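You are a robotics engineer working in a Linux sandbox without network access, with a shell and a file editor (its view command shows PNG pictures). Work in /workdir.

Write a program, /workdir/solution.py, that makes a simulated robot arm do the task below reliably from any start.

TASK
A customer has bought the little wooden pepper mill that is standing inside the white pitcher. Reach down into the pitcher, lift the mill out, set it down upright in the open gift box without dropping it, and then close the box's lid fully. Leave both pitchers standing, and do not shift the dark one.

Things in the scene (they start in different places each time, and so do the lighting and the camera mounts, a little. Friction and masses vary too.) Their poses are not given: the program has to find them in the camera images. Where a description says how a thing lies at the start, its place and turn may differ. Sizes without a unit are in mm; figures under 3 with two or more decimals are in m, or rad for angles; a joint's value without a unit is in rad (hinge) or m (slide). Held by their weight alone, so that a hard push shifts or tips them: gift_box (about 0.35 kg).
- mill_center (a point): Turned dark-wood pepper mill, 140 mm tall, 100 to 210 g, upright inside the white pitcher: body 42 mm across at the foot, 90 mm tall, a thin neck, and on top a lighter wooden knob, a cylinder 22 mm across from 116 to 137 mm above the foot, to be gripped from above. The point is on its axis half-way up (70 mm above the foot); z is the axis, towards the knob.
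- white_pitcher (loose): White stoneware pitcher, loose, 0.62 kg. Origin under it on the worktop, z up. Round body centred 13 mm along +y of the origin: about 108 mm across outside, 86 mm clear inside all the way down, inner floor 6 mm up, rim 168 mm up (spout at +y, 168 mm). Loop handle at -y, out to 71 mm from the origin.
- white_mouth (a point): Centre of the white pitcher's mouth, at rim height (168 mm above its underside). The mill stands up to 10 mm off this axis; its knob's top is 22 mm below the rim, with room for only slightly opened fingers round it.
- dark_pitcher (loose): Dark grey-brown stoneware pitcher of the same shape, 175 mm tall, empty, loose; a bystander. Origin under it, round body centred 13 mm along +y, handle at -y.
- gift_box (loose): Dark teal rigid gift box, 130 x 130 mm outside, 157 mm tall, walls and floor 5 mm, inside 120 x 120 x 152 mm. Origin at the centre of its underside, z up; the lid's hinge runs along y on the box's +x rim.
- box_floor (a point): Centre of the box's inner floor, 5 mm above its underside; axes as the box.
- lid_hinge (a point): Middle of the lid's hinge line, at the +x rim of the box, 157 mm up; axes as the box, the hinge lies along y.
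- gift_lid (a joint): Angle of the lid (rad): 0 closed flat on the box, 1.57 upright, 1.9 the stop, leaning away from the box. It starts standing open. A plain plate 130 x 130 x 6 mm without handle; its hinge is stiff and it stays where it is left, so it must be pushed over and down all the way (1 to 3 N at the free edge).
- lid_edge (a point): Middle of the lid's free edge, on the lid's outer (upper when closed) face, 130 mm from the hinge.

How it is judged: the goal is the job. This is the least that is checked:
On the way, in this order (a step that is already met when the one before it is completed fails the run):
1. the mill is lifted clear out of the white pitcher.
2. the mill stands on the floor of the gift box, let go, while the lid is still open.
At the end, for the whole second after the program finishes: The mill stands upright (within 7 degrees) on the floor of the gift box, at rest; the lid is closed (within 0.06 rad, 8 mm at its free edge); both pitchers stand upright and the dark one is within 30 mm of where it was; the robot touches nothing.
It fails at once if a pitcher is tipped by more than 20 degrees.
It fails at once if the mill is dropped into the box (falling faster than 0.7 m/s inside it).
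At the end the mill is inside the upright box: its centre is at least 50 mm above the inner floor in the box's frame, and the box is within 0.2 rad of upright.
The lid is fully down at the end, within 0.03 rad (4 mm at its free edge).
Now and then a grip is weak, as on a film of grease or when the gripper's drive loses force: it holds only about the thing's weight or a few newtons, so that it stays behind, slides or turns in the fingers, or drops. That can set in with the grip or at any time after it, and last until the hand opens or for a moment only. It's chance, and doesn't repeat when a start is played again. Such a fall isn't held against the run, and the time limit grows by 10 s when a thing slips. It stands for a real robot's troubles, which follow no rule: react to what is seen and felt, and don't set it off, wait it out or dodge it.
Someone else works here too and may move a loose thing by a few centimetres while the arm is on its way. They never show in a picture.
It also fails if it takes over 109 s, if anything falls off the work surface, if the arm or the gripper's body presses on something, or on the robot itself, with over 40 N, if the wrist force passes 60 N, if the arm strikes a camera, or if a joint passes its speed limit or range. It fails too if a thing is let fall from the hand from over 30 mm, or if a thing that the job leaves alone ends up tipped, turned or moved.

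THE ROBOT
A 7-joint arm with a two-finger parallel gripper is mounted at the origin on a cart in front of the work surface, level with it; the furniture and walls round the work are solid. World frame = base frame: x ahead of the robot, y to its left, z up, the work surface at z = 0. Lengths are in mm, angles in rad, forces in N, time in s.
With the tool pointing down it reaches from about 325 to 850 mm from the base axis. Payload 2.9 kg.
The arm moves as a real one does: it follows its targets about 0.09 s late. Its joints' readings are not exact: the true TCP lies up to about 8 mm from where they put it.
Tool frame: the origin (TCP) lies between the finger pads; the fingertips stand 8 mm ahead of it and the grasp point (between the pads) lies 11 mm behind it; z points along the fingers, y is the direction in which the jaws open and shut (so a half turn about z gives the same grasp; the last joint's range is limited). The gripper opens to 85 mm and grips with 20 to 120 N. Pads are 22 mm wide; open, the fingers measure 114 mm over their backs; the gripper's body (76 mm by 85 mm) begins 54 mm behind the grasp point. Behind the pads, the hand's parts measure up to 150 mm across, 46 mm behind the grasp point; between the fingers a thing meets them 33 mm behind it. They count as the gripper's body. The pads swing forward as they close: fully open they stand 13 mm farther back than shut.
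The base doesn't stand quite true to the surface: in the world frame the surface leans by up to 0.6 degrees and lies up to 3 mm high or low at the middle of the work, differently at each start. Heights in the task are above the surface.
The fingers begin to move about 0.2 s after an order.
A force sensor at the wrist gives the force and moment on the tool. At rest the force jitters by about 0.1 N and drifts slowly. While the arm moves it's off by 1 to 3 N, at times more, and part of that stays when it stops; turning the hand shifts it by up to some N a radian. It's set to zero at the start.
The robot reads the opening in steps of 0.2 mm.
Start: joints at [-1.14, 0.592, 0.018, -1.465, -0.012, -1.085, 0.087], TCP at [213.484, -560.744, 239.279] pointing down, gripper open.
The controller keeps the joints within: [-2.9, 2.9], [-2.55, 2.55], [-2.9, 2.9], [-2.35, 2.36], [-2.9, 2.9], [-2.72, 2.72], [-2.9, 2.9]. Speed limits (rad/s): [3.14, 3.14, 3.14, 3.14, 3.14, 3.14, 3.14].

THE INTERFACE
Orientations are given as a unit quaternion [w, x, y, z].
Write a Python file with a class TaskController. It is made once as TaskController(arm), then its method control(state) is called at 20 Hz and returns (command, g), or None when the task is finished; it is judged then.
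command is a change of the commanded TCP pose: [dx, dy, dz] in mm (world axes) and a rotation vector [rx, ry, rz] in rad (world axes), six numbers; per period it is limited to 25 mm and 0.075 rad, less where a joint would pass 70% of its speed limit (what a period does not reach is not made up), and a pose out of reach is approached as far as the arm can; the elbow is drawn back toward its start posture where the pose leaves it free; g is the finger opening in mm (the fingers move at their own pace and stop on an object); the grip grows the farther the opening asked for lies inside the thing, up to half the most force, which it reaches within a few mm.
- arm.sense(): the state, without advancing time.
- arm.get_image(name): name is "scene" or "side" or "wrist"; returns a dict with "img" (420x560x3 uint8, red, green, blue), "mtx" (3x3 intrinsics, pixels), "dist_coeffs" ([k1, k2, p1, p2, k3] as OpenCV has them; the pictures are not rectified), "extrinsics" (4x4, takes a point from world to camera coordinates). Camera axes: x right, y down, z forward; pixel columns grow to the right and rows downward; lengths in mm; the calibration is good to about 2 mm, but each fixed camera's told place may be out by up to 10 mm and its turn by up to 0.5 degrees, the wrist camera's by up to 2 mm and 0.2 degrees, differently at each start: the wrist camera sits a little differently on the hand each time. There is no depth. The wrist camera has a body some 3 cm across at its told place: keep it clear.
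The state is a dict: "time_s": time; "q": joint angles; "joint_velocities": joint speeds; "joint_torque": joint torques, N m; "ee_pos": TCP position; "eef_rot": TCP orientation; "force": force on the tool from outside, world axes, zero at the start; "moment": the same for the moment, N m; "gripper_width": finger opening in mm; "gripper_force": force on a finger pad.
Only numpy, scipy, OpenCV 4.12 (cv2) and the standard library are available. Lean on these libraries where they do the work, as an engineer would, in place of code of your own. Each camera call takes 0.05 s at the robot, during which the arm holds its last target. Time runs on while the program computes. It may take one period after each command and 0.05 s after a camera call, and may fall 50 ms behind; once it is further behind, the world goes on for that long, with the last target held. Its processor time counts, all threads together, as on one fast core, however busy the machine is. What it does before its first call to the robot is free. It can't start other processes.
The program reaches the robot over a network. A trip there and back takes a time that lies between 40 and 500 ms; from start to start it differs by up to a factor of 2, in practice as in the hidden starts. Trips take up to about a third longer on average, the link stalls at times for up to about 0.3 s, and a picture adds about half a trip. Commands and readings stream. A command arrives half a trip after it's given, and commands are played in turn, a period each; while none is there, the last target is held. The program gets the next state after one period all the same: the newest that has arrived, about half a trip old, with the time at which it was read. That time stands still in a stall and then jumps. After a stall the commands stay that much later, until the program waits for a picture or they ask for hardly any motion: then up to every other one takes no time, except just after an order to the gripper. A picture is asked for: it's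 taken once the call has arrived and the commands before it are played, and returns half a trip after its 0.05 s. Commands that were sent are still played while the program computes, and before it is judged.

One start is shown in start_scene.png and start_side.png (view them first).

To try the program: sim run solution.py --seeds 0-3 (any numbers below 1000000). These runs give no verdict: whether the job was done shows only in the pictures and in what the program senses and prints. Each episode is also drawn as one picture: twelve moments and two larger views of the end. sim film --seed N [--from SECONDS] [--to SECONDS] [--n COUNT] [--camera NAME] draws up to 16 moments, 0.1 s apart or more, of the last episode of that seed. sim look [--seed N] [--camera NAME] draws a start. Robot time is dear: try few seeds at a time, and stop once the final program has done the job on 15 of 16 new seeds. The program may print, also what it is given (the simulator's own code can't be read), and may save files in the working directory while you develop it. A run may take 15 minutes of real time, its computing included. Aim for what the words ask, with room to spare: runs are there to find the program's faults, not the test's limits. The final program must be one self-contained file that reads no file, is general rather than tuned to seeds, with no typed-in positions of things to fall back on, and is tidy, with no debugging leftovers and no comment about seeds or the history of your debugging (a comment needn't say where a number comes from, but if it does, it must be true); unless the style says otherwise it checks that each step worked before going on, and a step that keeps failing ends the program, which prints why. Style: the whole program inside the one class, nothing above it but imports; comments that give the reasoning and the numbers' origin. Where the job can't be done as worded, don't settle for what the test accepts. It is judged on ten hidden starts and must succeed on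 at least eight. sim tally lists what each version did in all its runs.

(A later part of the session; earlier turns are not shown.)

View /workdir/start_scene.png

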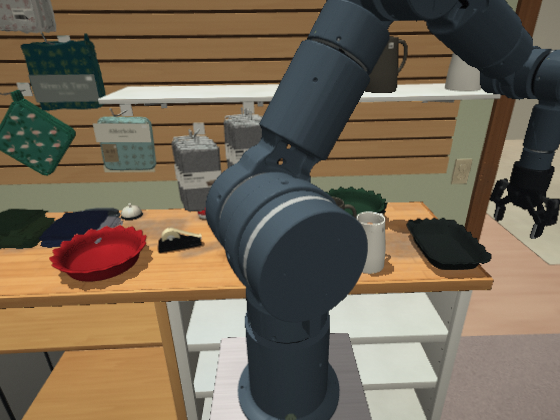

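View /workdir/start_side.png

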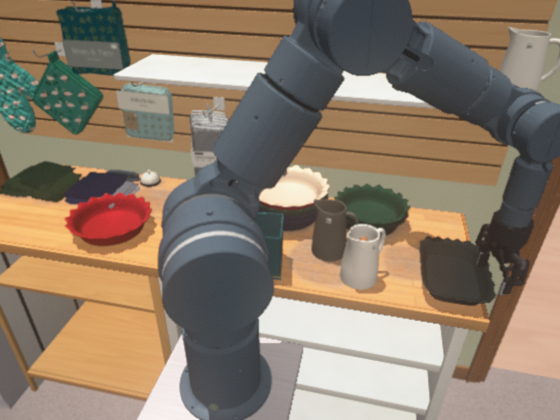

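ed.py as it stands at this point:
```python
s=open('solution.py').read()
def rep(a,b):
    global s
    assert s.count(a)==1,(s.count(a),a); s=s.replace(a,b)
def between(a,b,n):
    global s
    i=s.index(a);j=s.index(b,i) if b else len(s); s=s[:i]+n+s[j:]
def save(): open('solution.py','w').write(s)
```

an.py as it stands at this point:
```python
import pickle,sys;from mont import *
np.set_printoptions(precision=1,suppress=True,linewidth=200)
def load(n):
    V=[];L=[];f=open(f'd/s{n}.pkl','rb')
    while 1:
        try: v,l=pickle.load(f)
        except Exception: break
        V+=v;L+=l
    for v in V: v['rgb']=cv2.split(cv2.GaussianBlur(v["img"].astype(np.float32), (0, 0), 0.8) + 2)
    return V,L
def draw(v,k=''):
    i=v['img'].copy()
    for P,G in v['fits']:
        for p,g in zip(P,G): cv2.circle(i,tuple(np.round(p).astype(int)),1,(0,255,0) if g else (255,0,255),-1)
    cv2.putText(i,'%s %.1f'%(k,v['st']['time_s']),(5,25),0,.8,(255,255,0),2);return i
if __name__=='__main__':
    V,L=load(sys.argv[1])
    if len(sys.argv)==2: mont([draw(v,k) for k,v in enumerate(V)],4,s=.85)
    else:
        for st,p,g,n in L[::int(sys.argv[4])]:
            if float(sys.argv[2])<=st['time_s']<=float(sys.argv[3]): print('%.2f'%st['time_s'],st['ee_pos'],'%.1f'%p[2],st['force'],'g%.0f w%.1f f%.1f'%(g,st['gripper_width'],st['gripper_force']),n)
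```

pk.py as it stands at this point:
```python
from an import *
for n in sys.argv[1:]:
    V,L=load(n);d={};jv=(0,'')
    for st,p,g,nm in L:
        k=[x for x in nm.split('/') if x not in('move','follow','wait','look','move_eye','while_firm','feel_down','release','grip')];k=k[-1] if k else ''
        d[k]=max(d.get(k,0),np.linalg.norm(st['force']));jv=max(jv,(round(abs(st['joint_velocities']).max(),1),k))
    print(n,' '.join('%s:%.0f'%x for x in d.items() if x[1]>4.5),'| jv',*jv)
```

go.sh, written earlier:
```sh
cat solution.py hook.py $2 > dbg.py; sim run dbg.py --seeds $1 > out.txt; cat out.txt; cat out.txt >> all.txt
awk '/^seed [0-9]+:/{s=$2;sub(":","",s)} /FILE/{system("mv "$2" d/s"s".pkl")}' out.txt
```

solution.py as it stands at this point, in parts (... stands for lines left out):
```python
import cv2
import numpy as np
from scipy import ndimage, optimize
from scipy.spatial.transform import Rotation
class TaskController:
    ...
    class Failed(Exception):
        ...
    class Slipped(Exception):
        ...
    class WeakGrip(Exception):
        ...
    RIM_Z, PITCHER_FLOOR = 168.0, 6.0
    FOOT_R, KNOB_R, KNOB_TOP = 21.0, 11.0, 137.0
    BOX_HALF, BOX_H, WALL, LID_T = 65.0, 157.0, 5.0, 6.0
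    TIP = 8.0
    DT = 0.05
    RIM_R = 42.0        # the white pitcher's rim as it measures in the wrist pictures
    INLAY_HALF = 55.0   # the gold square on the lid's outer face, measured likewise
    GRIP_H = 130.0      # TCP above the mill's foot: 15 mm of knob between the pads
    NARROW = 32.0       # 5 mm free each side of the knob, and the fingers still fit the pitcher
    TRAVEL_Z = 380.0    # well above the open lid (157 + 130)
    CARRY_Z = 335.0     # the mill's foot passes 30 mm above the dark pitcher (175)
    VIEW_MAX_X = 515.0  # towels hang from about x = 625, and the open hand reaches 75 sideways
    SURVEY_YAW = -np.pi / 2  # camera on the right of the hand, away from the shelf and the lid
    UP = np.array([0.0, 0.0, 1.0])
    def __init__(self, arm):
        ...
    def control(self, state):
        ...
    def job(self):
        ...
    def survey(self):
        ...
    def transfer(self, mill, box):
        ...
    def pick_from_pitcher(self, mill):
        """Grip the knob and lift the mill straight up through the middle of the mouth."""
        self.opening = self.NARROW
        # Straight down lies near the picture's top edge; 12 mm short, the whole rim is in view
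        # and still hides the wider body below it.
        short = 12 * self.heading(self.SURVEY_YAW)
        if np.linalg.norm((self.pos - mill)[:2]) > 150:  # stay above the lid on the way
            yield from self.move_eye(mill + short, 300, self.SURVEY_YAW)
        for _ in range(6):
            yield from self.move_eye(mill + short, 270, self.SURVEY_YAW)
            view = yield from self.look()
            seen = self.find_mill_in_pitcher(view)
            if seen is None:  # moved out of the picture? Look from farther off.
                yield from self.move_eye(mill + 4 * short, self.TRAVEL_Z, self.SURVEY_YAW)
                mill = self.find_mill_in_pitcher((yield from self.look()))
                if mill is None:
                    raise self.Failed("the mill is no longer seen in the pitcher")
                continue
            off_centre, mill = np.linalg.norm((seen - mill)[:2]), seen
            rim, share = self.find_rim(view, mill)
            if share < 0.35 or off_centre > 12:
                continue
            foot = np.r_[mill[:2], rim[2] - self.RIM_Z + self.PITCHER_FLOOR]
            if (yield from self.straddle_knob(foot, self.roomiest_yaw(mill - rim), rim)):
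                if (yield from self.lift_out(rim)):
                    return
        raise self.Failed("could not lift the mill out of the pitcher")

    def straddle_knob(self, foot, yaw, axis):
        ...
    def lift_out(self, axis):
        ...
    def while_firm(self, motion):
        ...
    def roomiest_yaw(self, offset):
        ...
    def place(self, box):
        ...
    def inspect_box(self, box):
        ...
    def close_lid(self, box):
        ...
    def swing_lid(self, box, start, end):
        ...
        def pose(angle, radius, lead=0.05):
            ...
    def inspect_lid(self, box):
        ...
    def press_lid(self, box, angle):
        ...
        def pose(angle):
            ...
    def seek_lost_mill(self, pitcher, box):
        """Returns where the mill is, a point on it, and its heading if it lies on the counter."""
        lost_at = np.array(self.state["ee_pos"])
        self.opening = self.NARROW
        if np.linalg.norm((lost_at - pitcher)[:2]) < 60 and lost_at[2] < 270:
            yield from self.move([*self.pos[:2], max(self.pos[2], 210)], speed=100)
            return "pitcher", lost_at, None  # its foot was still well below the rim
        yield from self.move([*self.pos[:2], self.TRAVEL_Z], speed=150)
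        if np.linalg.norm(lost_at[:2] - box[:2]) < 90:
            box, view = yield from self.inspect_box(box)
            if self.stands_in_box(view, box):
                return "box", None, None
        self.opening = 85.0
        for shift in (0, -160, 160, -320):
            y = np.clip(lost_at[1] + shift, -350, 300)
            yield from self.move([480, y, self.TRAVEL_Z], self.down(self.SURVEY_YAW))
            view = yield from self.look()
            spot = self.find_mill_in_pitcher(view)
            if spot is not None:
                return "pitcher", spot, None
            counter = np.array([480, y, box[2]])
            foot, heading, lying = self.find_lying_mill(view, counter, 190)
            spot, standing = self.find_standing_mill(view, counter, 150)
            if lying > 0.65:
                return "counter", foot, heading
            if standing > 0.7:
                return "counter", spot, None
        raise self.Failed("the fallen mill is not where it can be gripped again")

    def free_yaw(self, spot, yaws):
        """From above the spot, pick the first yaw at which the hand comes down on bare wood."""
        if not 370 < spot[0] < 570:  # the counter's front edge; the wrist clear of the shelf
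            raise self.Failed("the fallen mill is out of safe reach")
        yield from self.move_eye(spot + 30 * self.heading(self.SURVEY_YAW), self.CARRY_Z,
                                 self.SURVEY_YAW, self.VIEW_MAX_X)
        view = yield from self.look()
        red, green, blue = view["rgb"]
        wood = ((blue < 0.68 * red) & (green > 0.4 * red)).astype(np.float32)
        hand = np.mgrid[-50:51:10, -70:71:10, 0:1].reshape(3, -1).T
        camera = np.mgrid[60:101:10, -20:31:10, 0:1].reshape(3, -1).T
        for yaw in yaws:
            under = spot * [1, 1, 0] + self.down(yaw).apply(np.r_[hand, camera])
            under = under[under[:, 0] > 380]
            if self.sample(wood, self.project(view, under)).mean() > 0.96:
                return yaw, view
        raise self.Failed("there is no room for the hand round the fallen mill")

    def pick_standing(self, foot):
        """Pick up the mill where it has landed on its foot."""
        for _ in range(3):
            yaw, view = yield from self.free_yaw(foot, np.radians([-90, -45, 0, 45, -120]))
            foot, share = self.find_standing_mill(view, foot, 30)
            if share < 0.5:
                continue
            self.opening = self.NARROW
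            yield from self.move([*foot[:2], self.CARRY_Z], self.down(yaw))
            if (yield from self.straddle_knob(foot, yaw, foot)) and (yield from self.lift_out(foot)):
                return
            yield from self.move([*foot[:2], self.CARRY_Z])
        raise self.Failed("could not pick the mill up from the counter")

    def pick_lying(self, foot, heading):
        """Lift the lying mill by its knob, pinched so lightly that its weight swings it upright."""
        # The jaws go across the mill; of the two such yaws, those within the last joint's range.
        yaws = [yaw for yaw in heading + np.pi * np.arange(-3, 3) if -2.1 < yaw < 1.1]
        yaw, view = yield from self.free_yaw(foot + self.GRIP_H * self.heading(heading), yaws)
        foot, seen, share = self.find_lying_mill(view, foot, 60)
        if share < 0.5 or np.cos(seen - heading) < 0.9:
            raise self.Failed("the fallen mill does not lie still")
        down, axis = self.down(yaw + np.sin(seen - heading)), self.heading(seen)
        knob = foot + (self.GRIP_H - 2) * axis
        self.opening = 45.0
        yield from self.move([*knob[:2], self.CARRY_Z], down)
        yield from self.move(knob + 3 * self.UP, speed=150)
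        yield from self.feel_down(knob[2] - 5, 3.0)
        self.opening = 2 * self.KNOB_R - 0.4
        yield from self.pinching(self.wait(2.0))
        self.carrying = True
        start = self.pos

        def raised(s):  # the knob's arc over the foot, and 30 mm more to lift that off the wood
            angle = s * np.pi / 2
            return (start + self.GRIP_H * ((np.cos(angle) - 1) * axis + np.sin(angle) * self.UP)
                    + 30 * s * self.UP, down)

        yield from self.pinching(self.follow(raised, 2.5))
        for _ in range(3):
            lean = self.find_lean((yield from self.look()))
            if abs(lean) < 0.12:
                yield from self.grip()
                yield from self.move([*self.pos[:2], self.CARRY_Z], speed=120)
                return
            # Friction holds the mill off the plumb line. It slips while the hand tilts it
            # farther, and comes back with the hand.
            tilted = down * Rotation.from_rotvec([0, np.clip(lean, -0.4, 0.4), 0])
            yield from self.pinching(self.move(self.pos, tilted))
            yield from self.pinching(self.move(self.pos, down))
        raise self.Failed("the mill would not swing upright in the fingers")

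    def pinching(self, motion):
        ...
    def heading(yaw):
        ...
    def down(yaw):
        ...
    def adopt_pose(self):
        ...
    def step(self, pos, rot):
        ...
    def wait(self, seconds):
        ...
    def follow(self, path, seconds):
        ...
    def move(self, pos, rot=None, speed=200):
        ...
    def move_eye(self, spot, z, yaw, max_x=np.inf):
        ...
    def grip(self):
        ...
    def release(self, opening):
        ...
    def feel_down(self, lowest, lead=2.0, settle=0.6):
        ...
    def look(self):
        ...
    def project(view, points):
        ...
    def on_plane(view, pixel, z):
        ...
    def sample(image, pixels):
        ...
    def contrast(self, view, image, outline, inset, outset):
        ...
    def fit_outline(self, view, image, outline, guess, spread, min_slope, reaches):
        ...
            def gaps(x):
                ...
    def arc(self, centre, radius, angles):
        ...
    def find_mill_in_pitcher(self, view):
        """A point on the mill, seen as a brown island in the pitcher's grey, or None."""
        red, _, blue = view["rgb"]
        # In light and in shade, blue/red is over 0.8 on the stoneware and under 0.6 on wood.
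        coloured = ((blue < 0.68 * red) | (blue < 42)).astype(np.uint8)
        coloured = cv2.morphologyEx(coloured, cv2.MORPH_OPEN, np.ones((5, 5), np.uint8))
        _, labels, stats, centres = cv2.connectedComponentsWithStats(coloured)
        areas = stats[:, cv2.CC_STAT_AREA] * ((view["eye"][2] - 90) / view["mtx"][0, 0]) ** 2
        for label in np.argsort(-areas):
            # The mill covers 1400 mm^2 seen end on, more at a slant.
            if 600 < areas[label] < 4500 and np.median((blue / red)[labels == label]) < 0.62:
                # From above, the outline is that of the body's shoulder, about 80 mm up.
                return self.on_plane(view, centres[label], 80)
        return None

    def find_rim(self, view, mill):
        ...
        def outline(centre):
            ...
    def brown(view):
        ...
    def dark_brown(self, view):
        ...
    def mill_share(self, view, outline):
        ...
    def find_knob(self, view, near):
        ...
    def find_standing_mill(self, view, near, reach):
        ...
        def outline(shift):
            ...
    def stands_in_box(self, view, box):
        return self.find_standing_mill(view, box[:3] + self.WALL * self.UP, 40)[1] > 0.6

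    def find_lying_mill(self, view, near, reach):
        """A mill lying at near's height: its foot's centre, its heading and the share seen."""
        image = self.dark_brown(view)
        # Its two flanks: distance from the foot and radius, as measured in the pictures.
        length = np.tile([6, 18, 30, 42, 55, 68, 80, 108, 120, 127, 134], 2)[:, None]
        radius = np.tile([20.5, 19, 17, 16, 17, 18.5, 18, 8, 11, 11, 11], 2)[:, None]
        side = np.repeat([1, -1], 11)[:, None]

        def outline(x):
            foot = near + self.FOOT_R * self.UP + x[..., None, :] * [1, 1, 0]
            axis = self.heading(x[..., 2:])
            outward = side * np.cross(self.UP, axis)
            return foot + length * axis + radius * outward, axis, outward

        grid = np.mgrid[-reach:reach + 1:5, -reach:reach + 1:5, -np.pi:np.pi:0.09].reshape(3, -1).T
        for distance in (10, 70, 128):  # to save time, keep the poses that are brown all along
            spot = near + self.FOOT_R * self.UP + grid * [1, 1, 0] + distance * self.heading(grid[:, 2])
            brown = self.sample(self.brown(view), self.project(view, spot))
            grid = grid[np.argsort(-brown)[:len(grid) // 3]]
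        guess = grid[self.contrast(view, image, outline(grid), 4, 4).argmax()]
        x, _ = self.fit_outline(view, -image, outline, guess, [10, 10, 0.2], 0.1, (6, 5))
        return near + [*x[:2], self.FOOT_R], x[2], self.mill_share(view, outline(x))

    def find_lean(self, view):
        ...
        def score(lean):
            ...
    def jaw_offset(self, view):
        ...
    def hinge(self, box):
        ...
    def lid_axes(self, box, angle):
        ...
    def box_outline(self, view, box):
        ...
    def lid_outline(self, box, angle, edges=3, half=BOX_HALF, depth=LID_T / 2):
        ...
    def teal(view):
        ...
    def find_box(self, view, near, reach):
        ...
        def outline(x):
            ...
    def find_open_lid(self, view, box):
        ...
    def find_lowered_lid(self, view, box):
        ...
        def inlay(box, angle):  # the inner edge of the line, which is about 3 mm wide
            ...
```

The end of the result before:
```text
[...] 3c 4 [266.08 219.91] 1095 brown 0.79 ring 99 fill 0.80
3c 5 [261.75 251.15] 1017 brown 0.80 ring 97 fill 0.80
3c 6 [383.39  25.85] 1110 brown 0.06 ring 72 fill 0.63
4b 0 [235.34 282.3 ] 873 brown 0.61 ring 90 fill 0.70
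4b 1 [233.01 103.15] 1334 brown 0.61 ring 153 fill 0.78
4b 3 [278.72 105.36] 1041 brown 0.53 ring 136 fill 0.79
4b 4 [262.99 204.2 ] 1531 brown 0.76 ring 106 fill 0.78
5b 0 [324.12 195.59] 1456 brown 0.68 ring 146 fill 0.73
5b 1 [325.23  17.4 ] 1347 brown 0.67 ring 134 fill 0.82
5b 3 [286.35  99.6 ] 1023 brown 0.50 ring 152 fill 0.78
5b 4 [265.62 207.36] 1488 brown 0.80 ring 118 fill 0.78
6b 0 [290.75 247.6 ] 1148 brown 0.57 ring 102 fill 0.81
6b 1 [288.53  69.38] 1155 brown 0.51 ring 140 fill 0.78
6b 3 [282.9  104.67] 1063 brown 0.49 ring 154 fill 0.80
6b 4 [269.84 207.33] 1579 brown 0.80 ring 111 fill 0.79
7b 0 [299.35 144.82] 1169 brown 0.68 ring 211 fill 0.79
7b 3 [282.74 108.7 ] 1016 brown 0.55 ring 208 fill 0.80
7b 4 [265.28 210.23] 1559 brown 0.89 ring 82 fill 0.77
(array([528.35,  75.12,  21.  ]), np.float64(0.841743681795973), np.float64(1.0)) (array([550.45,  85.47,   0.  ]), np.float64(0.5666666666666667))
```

```bash
cd /workdir; python3 - <<'E'
from ed import *
between("            # The mill covers 1400","                # From above, the",'''            # The mill covers about 1000 mm^2 seen end on, more at a slant.
            if not 600 < areas[label] < 3000:
                continue
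            blob = labels == label
            if np.median(blue[blob] / red[blob]) < 0.62 and self.brown(view)[blob].mean() > 0.22:
''')
rep("lying > 0.65","lying > 0.75");rep("standing > 0.7","standing > 0.55");rep("40)[1] > 0.6","40)[1] > 0.3")
rep('''foot, 30)
            if share < 0.5''','''foot, 30)
            if share < 0.3''')
save()
E
cat > injA.py <<'E'
Hooked=TaskController
class TaskController(Hooked):
    done=False
    def place(s,box):
        if s.done: return (yield from super().place(box))
        s.done=True
        yield from s.move([470,box[1]-200,s.CARRY_Z],s.down(-1.57))
        yield from s.release(30)
        raise s.Slipped
E
sh go.sh 5 inj.py; python3 an.py 5; cp m.png m2.png; sh go.sh 2 injA.py;  python3 an.py 2
```

View /workdir/m2.png

View /workdir/m.png

```text
seed 5: ran (30.43 s, 0.7 s of it while the program computed)
  peaks (forces smoothed over 0.04 s; joint_speed as a share of its limit): {'wrist_N': 5.39, 'joint_speed': 0.41}
  printed:
    FILE d/r69110845.pkl
    7.6 v2 find_box [431.35 278.65   3.39   1.54   2.25] 0.78
    11.0 v3 find_rim [ 430.94 -257.14  162.78] 0.76
    12.7 v4 find_knob [ 428.42 -252.95] 1.00
    12.7 v4 jaw_offset [0.38 0.  ] 1.00
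    14.4 v5 find_knob [ 428.71 -253.15] 1.00
    14.4 v5 jaw_offset [1.19 0.06] 1.00
    18.9 feel 130.8 False [ 429.74 -252.56  130.64] [ 0.09 -0.44  0.67]
    The mill has slipped from the fingers.
    26.2 v6 find_lying_mill [-22.57 113.29   0.94] 1.00
    26.2 v6 find_lying_mill [457.43 118.9   24.39] 0.9445081333502483 1.0
    26.2 v6 find_standing_mill [465.   135.61   3.39] 0.5333333333333333
    Stopped: there is no room for the hand round the fallen mill
seed 5 drawn, picture: /workdir/pics/film_22_5.png
1 run
seed 2: ran (45.33 s, 0.49 s of it while the program computed)
  peaks (forces smoothed over 0.04 s; joint_speed as a share of its limit): {'wrist_N': 5.07, 'joint_speed': 0.45}
  printed:
    FILE d/r66312268.pkl
    7.9 v2 find_box [477.14 251.73  -4.34   1.82   1.2 ] 0.96
    10.8 v3 find_rim [ 483.78 -117.59  165.59] 0.76
    12.5 v4 find_knob [ 485.31 -118.8 ] 1.00
    12.5 v4 jaw_offset [1.31 0.07] 1.00
    14.3 v5 find_knob [ 485.24 -119.13] 0.93
    14.3 v5 jaw_offset [1.21 0.03] 1.00
    19.4 feel 133.6 False [ 486.45 -119.13  133.27] [-0.04 -0.13 -0.22]
    The grip has weakened: putting the mill back to grip it anew.
    22.9 feel 131.3 True [ 486.45 -119.13  141.54] [ 0.33 -0.17  2.27]
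    26.2 v6 find_rim [ 483.77 -117.58  165.45] 0.76
    29.6 v7 find_knob [ 489.62 -120.69] 0.93
    29.6 v7 jaw_offset [1.18 0.12] 1.00
    31.7 v8 find_knob [ 489.91 -120.9 ] 0.97
    31.7 v8 jaw_offset [1.26 0.06] 1.00
    35.2 feel 133.5 False [ 489.91 -119.64  133.33] [ 0.16  0.14 -0.08]
    The mill has slipped from the fingers.
    43.5 v9 find_lying_mill [ 55.79 -20.23   1.29] 0.91
    43.5 v9 find_lying_mill [535.79  27.19  16.66] 1.2889309565015048 0.8636363636363636
    43.5 v9 find_standing_mill [535.    42.42  -4.34] 0.4666666666666667
    Stopped: the fallen mill is out of safe reach
seed 2 drawn, picture: /workdir/pics/film_23_2.png
1 run
```

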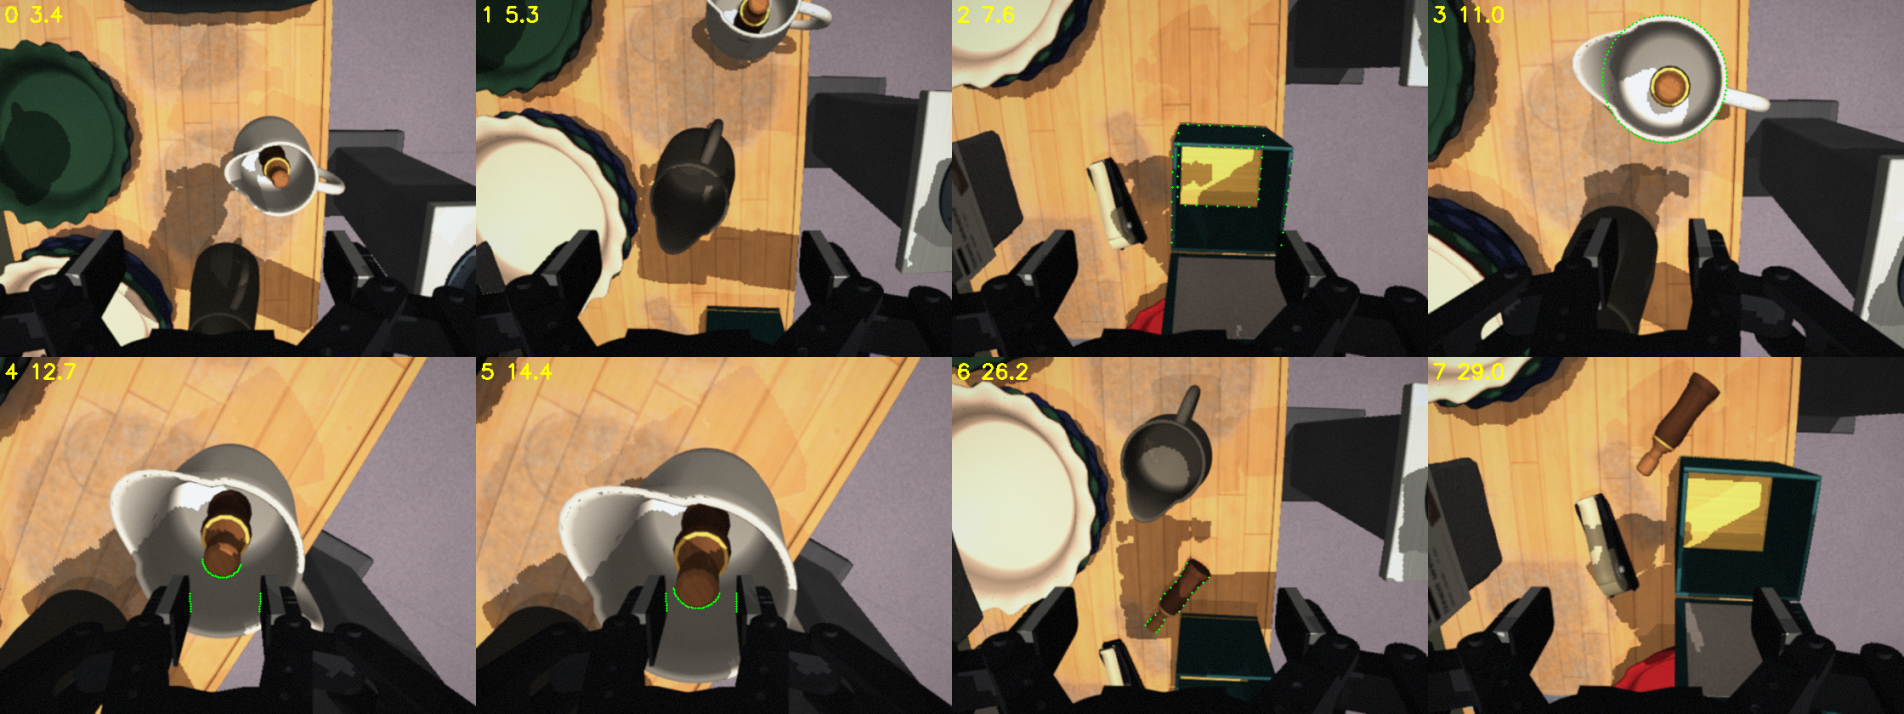

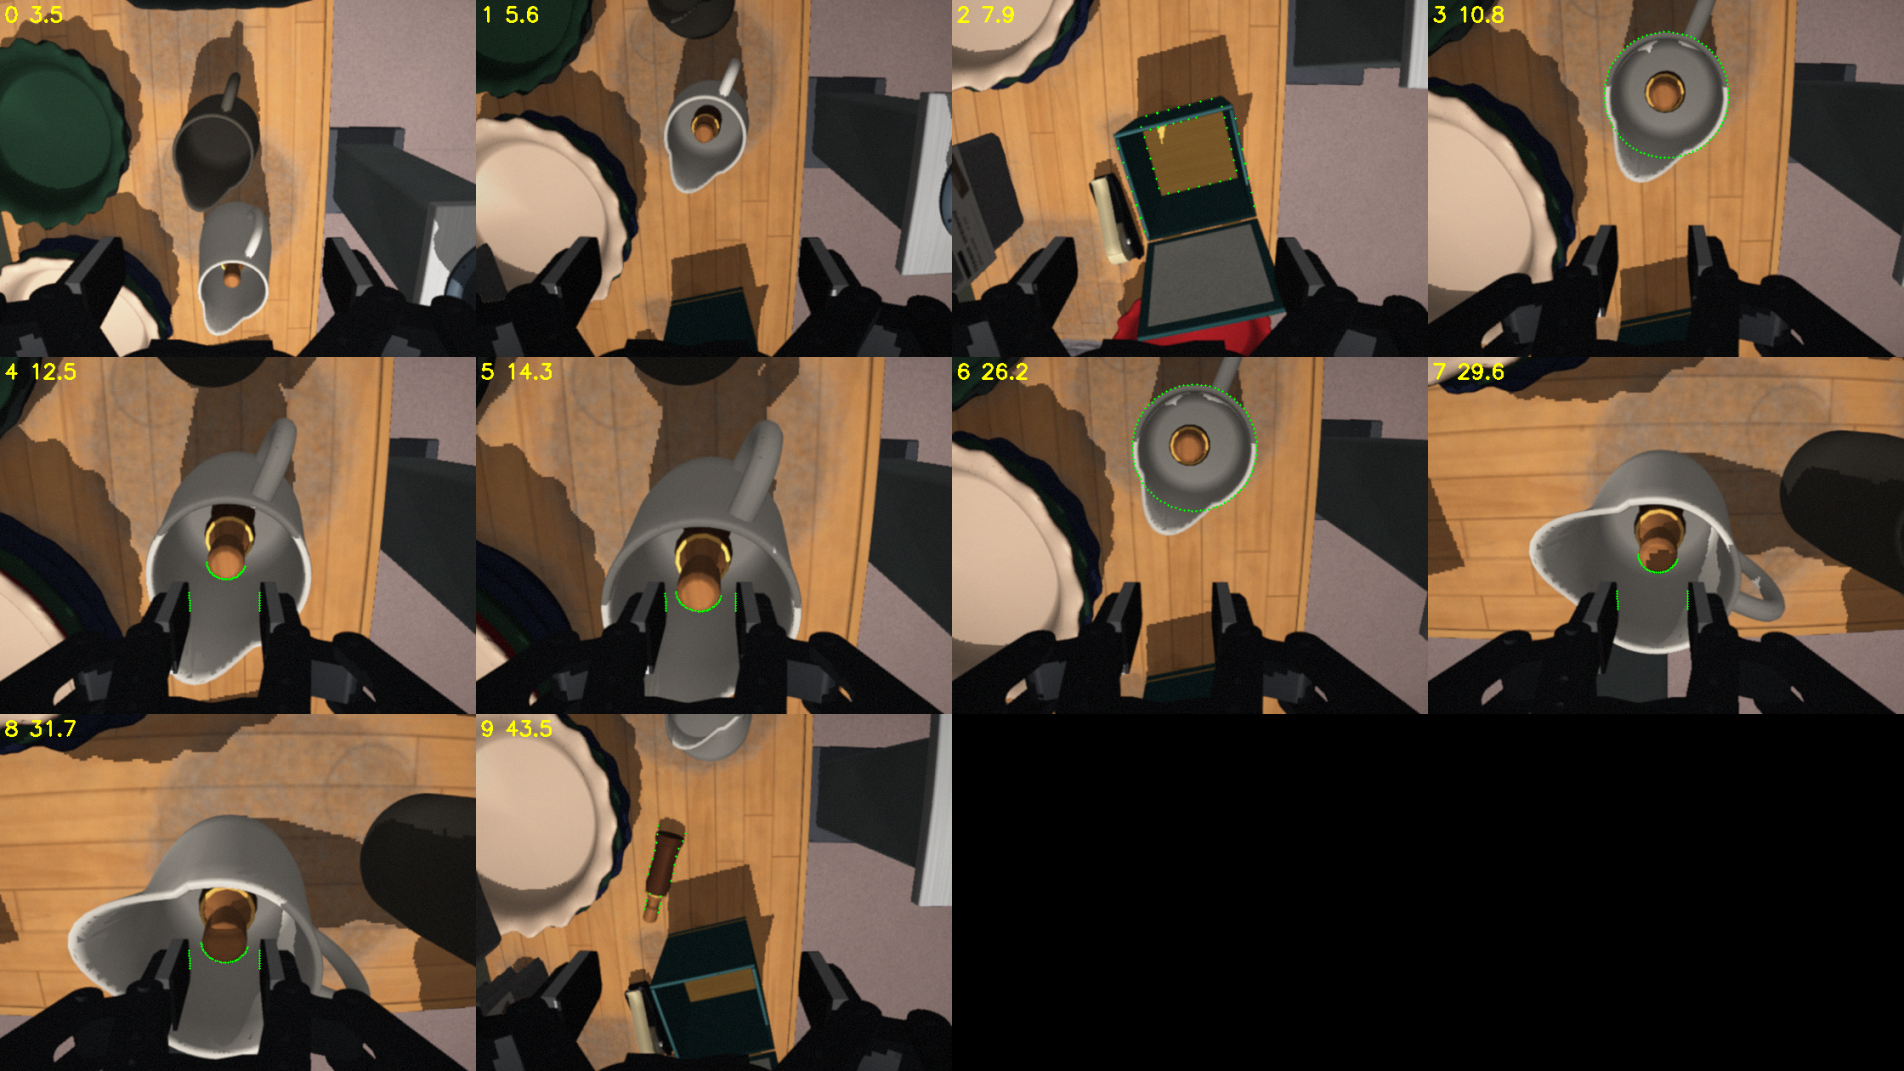

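```bash
cd /workdir; python3 an.py 2 19.4 24 2;cp d/s2.pkl d/s2c.pkl; python3 - <<'E'
from ed import *
between("    def free_yaw","        self.opening = 2 * self.KNOB_R",'''    def look_over(self, spot):
        """A picture of the counter with the spot well inside it."""
        self.opening = 85.0
        yield from self.move_eye(spot + 80 * self.heading(self.SURVEY_YAW), self.TRAVEL_Z,
                                 self.SURVEY_YAW, self.VIEW_MAX_X)
        view = yield from self.look()
        red, green, blue = view["rgb"]
        view["wood"] = ((blue < 0.7 * red) & (green > 0.4 * red)).astype(np.float32)
        return view

    def has_room(self, view, spot, yaw, margin=0):
        """Whether hand and camera, lowered at the spot, have only wood under them."""
        hand = np.mgrid[-45 - margin:45 + margin:10j, -70 - margin:70 + margin:15j, 0:1]
        camera = np.mgrid[55:95 + margin:5j, -15 - margin:30 + margin:5j, 0:1]
        under = spot * [1, 1, 0] + self.down(yaw).apply(
            np.c_[hand.reshape(3, -1), camera.reshape(3, -1)].T)
        under = under[under[:, 0] > 385]  # nearer than the counter's edge there is only air
        # Beyond x = 555 the hand would brush the towels on its way down.
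        return (400 < spot[0] < 555 - margin
                and self.sample(view["wood"], self.project(view, under)).mean() > 0.98)

    def pick_standing(self, foot):
        """Pick up the mill where it has landed on its foot."""
        for _ in range(3):
            view = yield from self.look_over(foot)
            foot, share = self.find_standing_mill(view, foot, 40)
            yaws = [yaw for yaw in np.radians([-90, -45, 0, 45]) if self.has_room(view, foot, yaw)]
            if share < 0.3 or not yaws:
                continue
            self.opening = self.NARROW
            yield from self.move([*foot[:2], self.CARRY_Z], self.down(yaws[0]))
            if (yield from self.straddle_knob(foot, yaws[0], foot)):
                if (yield from self.lift_out(foot)):
                    return
            yield from self.move([*foot[:2], self.CARRY_Z])
        raise self.Failed("could not pick the mill up from the counter")

    def pick_lying(self, foot, heading):
        """Pick up the lying mill by its knob, first dragging it clear if the hand needs room."""
        for _ in range(3):
            view = yield from self.look_over(foot + 50 * self.heading(heading))
            foot, heading, share = self.find_lying_mill(view, foot - self.FOOT_R * self.UP, 100)
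            if share < 0.65:
                break
            axis = self.heading(heading)
            knob = foot + (self.GRIP_H - 2) * axis
            # The jaws go across the mill: of those yaws, the ones within the last joint's range.
            yaws = [yaw for yaw in heading + np.pi * np.arange(-2, 3) if -2.3 < yaw < 1.1]
            for yaw in yaws:
                if self.has_room(view, knob, yaw):
                    return (yield from self.swing_upright(knob, axis, yaw))
            yield from self.drag_clear(view, foot + 35 * axis, knob, yaws)
        raise self.Failed("could not get at the fallen mill's knob")

    def drag_clear(self, view, body, knob, yaws):
        """Take the lying mill by its body and slide it the shortest way that frees the knob."""
        shifts = np.mgrid[-120:121:15, -120:121:15, 0:1].reshape(3, -1).T
        yaws = [yaw for yaw in yaws if self.has_room(view, body, yaw)]
        for shift in sorted(shifts, key=np.linalg.norm):
            for yaw in yaws:
                if self.has_room(view, knob + shift, yaw, 10) and self.has_room(view, body + shift, yaw):
                    yield from self.reach_down(body, yaw, 60)
                    yield from self.grip()
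                    yield from self.move(self.pos + 4 * self.UP)
                    yield from self.move(self.pos + shift, speed=80)
                    yield from self.move(self.pos - 3 * self.UP)
                    yield from self.release(60)
                    yield from self.move([*self.pos[:2], self.CARRY_Z])
                    return
        raise self.Failed("there is no room for the hand round the fallen mill")

    def reach_down(self, spot, yaw, opening):
        """Bring the open fingers straight down round a point on the lying mill's axis."""
        self.opening = opening
        yield from self.move([*spot[:2], self.CARRY_Z], self.down(yaw))
        yield from self.move(spot + 3 * self.UP, speed=170)
        yield from self.feel_down(spot[2] - 4, 3.0)

    def swing_upright(self, knob, axis, yaw):
        """Lift the lying mill by its knob, pinched so lightly that its weight swings it upright."""
        down = self.down(yaw)
        yield from self.reach_down(knob, yaw, 45)
''')
between("        # Its two flanks","        grid = np.mgrid[-reach:reach + 1:5",'''        # Its two flanks, as distance from the foot and radius measured in the pictures, and ends.
        length = np.tile([6, 18, 30, 42, 55, 68, 80, 108, 120, 133, 0, 0, 139, 140], 2)[:, None]
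        radius = np.tile([20.5, 19, 17, 16, 17, 18.5, 18, 8, 11, 11, 4, 12, 6, 2], 2)[:, None]
        end = np.tile([0] * 10 + [-1, -1, 1, 1], 2)[:, None]
        side = np.repeat([1, -1], 14)[:, None]

        def outline(x):
            foot = near + self.FOOT_R * self.UP + x[..., None, :] * [1, 1, 0]
            axis = self.heading(x[..., 2:])
            across = side * np.cross(self.UP, axis)
            outward = np.where(end, end * axis, across)
            return foot + length * axis + radius * across, np.cross(self.UP, outward), outward

''')
save()
from an import *
import solution
s=solution.TaskController.__new__(solution.TaskController)
for n,k in (('2c',9),('3c',6),(5,6),(5,7),('1a',11),('2b',0),('2b',2),('3b',2),('4b',2)):
    v=load(n)[0][k];print(n,s.find_lying_mill(v,v['st']['ee_pos']*[1,1,0],190))
E
sh go.sh 5 inj.py; python3 an.py 5; python3 an.py 5 0 100 5 | grep upright; python3 pk.py 5
```

View /workdir/m.png

```text
19.42 [ 486. -120.  136.] 133.3 [-0.  -0.1 -0.2] g0 w32.0 f0.0 transfer/pick_from_pitcher/lift_out/grip
19.52 [ 486.3 -120.1  135.4] 133.3 [ 0.5 -0.2  0.1] g0 w32.0 f0.0 transfer/pick_from_pitcher/lift_out/grip
19.62 [ 485.2 -120.   134.3] 133.3 [-0.4 -0.3 -0.3] g0 w32.0 f0.0 transfer/pick_from_pitcher/lift_out/grip
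19.73 [ 485.3 -120.1  133.9] 133.3 [-0.1 -0.4  0.1] g0 w32.0 f0.0 transfer/pick_from_pitcher/lift_out/grip
19.82 [ 485.5 -119.8  133.8] 133.3 [-0.1 -0.2  0.1] g0 w32.0 f0.0 transfer/pick_from_pitcher/lift_out/grip
19.90 [ 485.7 -119.8  133.5] 133.3 [-0.3 -0.  -0.2] g0 w32.0 f0.0 transfer/pick_from_pitcher/lift_out/grip
20.00 [ 485.6 -119.8  133.3] 133.3 [ 0.1 -0.1 -0.3] g0 w32.0 f0.0 transfer/pick_from_pitcher/lift_out/grip
20.11 [ 485.9 -120.   133.5] 133.4 [ 0.4 -0.3  8. ] g0 w19.3 f56.1 transfer/pick_from_pitcher/lift_out/while_firm
20.21 [ 486.2 -119.9  133.6] 135.4 [ 0.7 -0.1  5. ] g0 w19.1 f58.6 transfer/pick_from_pitcher/lift_out/while_firm
20.31 [ 486.  -120.   133.6] 139.3 [ 0.7 -0.2  5. ] g0 w19.1 f58.6 transfer/pick_from_pitcher/lift_out/while_firm
20.42 [ 485.8 -119.8  133.3] 142.5 [ 0.1 -0.2  0.9] g0 w20.7 f18.8 transfer/pick_from_pitcher/lift_out/move/follow
20.50 [ 485.7 -119.8  133.3] 142.5 [ 0.1 -0.1 -0.3] g0 w20.7 f17.4 transfer/pick_from_pitcher/lift_out/move/follow
20.60 [ 485.7 -119.8  133.3] 142.5 [ 0.2 -0.2 -0.2] g0 w20.7 f17.3 transfer/pick_from_pitcher/lift_out/move/follow
20.72 [ 485.7 -119.8  133.3] 142.5 [ 0.3 -0.2 -0.2] g0 w20.7 f17.3 transfer/pick_from_pitcher/lift_out/feel_down/wait
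20.82 [ 485.3 -119.7  133.4] 142.5 [ 0.8 -0.3 -0.3] g0 w20.7 f17.3 transfer/pick_from_pitcher/lift_out/feel_down/wait
20.90 [ 481.9 -118.8  134.7] 142.5 [-1.7 -0.6 -1.5] g0 w20.7 f16.9 transfer/pick_from_pitcher/lift_out/feel_down/wait
21.00 [ 482.4 -118.8  136.9] 142.5 [ 0.2  0.1 -1.3] g0 w20.7 f14.6 transfer/pick_from_pitcher/lift_out/feel_down/wait
21.12 [ 483.9 -118.4  138.8] 142.5 [-0.1 -0.  -0.9] g0 w20.7 f12.0 transfer/pick_from_pitcher/lift_out/feel_down/wait
21.19 [ 485.1 -118.2  139.7] 142.5 [-0.5 -0.2 -1.4] g0 w20.3 f16.5 transfer/pick_from_pitcher/lift_out/feel_down/wait
21.29 [ 485.6 -118.2  140.2] 142.5 [-0.1  0.  -1.5] g0 w20.3 f17.0 transfer/pick_from_pitcher/lift_out/feel_down
21.39 [ 485.8 -118.2  140.5] 142.5 [-0.2 -0.2 -1.7] g0 w20.3 f17.0 transfer/pick_from_pitcher/lift_out/feel_down
21.48 [ 486.  -118.1  140.7] 142.0 [-0.1 -0.1 -1.5] g0 w20.3 f17.0 transfer/pick_from_pitcher/lift_out/feel_down
21.57 [ 486.1 -118.2  140.8] 141.5 [-0.2 -0.3 -1.6] g0 w20.3 f17.0 transfer/pick_from_pitcher/lift_out/feel_down
21.70 [ 486.1 -118.2  140.9] 141.0 [-0.1 -0.3 -1.3] g0 w20.3 f17.0 transfer/pick_from_pitcher/lift_out/feel_down
21.82 [ 486.1 -118.3  140.9] 140.5 [ 0.3 -0.4 -1.6] g0 w20.3 f17.0 transfer/pick_from_pitcher/lift_out/feel_down
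21.90 [ 485.9 -118.9  141.1] 140.0 [ 0.  -1.  -1.3] g0 w20.3 f17.0 transfer/pick_from_pitcher/lift_out/feel_down
22.00 [ 485.9 -119.4  141.2] 139.5 [ 0.3 -0.7 -1.5] g0 w20.3 f17.0 transfer/pick_from_pitcher/lift_out/feel_down
22.12 [ 485.9 -119.5  141.2] 139.0 [ 0.2 -0.7 -1.6] g0 w20.3 f17.0 transfer/pick_from_pitcher/lift_out/feel_down
22.23 [ 485.9 -119.5  141.2] 138.9 [ 0.3 -0.5 -1.5] g0 w20.3 f17.0 transfer/pick_from_pitcher/lift_out/feel_down
22.31 [ 485.9 -119.4  141.2] 138.8 [ 0.2 -0.4 -1.5] g0 w20.3 f17.0 transfer/pick_from_pitcher/lift_out/feel_down
22.31 [ 485.9 -119.4  141.2] 138.8 [ 0.2 -0.4 -1.5] g0 w20.3 f17.0 transfer/pick_from_pitcher/lift_out/feel_down
22.41 [ 485.9 -119.5  141.2] 138.7 [ 0.1 -0.7 -1.4] g0 w20.3 f17.0 transfer/pick_from_pitcher/lift_out/feel_down
22.62 [ 486.5 -119.6  141.2] 138.6 [-0.2 -0.7 -1.3] g0 w20.3 f17.0 transfer/pick_from_pitcher/lift_out/feel_down
22.73 [ 487.8 -120.   141. ] 138.5 [-0.  -0.2 -0.9] g0 w20.3 f17.0 transfer/pick_from_pitcher/lift_out/feel_down
22.81 [ 487.7 -120.   140. ] 141.5 [ 0.3 -0.3  1.9] g0 w20.3 f17.8 transfer/pick_from_pitcher/lift_out/feel_down
22.88 [ 487.7 -120.1  139.4] 141.5 [ 0.3 -0.3  2.2] g32 w20.3 f19.0 transfer/pick_from_pitcher/lift_out/release/wait
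22.97 [ 487.5 -120.1  138.8] 141.5 [ 0.3 -0.3  2.3] g32 w20.3 f20.4 transfer/pick_from_pitcher/lift_out/release/wait
23.08 [ 487.6 -120.1  138.4] 141.5 [ 0.4 -0.1  2.4] g32 w20.3 f21.1 transfer/pick_from_pitcher/lift_out/release/wait
23.20 [ 487.6 -120.1  138.2] 141.5 [ 0.4 -0.2  2.5] g32 w20.5 f18.2 transfer/pick_from_pitcher/lift_out/release/wait
23.30 [ 487.6 -120.2  138.2] 141.5 [ 0.2 -0.2  1.6] g32 w20.5 f17.4 transfer/pick_from_pitcher/lift_out/release/wait
23.43 [ 487.6 -120.1  138.2] 141.6 [ 0.1 -0.2  1.5] g32 w20.5 f17.3 transfer/pick_from_pitcher/lift_out/move/follow
23.46 [ 487.6 -120.1  138.2] 143.0 [ 0.1 -0.2  1.7] g32 w20.5 f17.3 transfer/pick_from_pitcher/lift_out/move/follow
23.56 [ 487.3 -120.   138. ] 147.2 [-0.2 -0.1  0.4] g32 w30.1 f0.0 transfer/pick_from_pitcher/lift_out/move/follow
23.61 [ 487.5 -120.1  138.1] 154.5 [ 0.  -0.   0.4] g32 w32.0 f0.0 transfer/pick_from_pitcher/lift_out/move/follow
23.71 [ 486.1 -119.8  138. ] 164.2 [-0.5 -0.1  0. ] g32 w32.0 f0.0 transfer/pick_from_pitcher/lift_out/move/follow
23.88 [ 485.9 -119.7  138.7] 175.2 [-0.1 -0.5  0.2] g32 w32.0 f0.0 transfer/pick_from_pitcher/lift_out/move/follow
23.93 [ 486.2 -119.7  139.4] 185.7 [-0.2 -0.5  0.2] g32 w32.0 f0.0 transfer/pick_from_pitcher/lift_out/move/follow
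2c (array([538.2,  37.6,  21. ]), np.float64(1.2904608304284513), np.float64(1.0))
3c (array([525.6,  73. ,  21. ]), np.float64(0.8316756401822691), np.float64(0.8928571428571429))
5 (array([454.6, 116.8,  21. ]), np.float64(0.9415898745696207), np.float64(0.9642857142857143))
5 (array([460.1, 120.3,  21. ]), np.float64(0.9511448864682951), np.float64(1.0))
1a (array([468.9, 118.3,  21. ]), np.float64(1.0758922175063217), np.float64(0.8214285714285714))
2b (array([ 326.1, -117.7,   21. ]), np.float64(1.7149605855885857), np.float64(0.25))
2b (array([607.3, 266.9,  21. ]), np.float64(1.9082220275904727), np.float64(0.39285714285714285))
3b (array([608.8,  78.9,  21. ]), np.float64(0.6004018501249111), np.float64(0.17857142857142858))
4b (array([620.4, 322.1,  21. ]), np.float64(1.9834997674072017), np.float64(0.42857142857142855))
seed 5: ran (30.15 s, 0.82 s of it while the program computed)
  peaks (forces smoothed over 0.04 s; joint_speed as a share of its limit): {'wrist_N': 5.31, 'joint_speed': 0.41}
  printed:
    FILE d/r69110845.pkl
    7.6 v2 find_box [431.35 278.65   3.39   1.54   2.25] 0.78
    11.0 v3 find_rim [ 430.96 -257.15  162.84] 0.76
    12.8 v4 find_knob [ 428.44 -252.96] 1.00
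    12.8 v4 jaw_offset [0.44 0.05] 1.00
    14.5 v5 find_knob [ 428.67 -253.24] 1.00
    14.5 v5 jaw_offset [1.21 0.07] 1.00
    18.9 feel 130.8 False [ 429.72 -252.63  130.71] [ 0.23 -0.15  0.53]
    The mill has slipped from the fingers.
    26.2 v6 find_lying_mill [-62.43  76.43   2.  ] 0.86
    26.2 v6 find_lying_mill [417.57  82.07  24.39] 2.003355694199888 0.8571428571428571
    26.2 v6 find_standing_mill [402.5  103.14   3.39] 0.7
    28.6 v7 find_lying_mill [-1.2   5.44  2.  ] 0.86
    28.6 v7 find_lying_mill [416.37  87.51  24.39] 1.998800948521352 0.8928571428571429
    Stopped: there is no room for the hand round the fallen mill
seed 5 drawn, picture: /workdir/pics/film_24_5.png
1 run
5 survey:5 lift_out:10 | jv 1.3 straddle_knob
```

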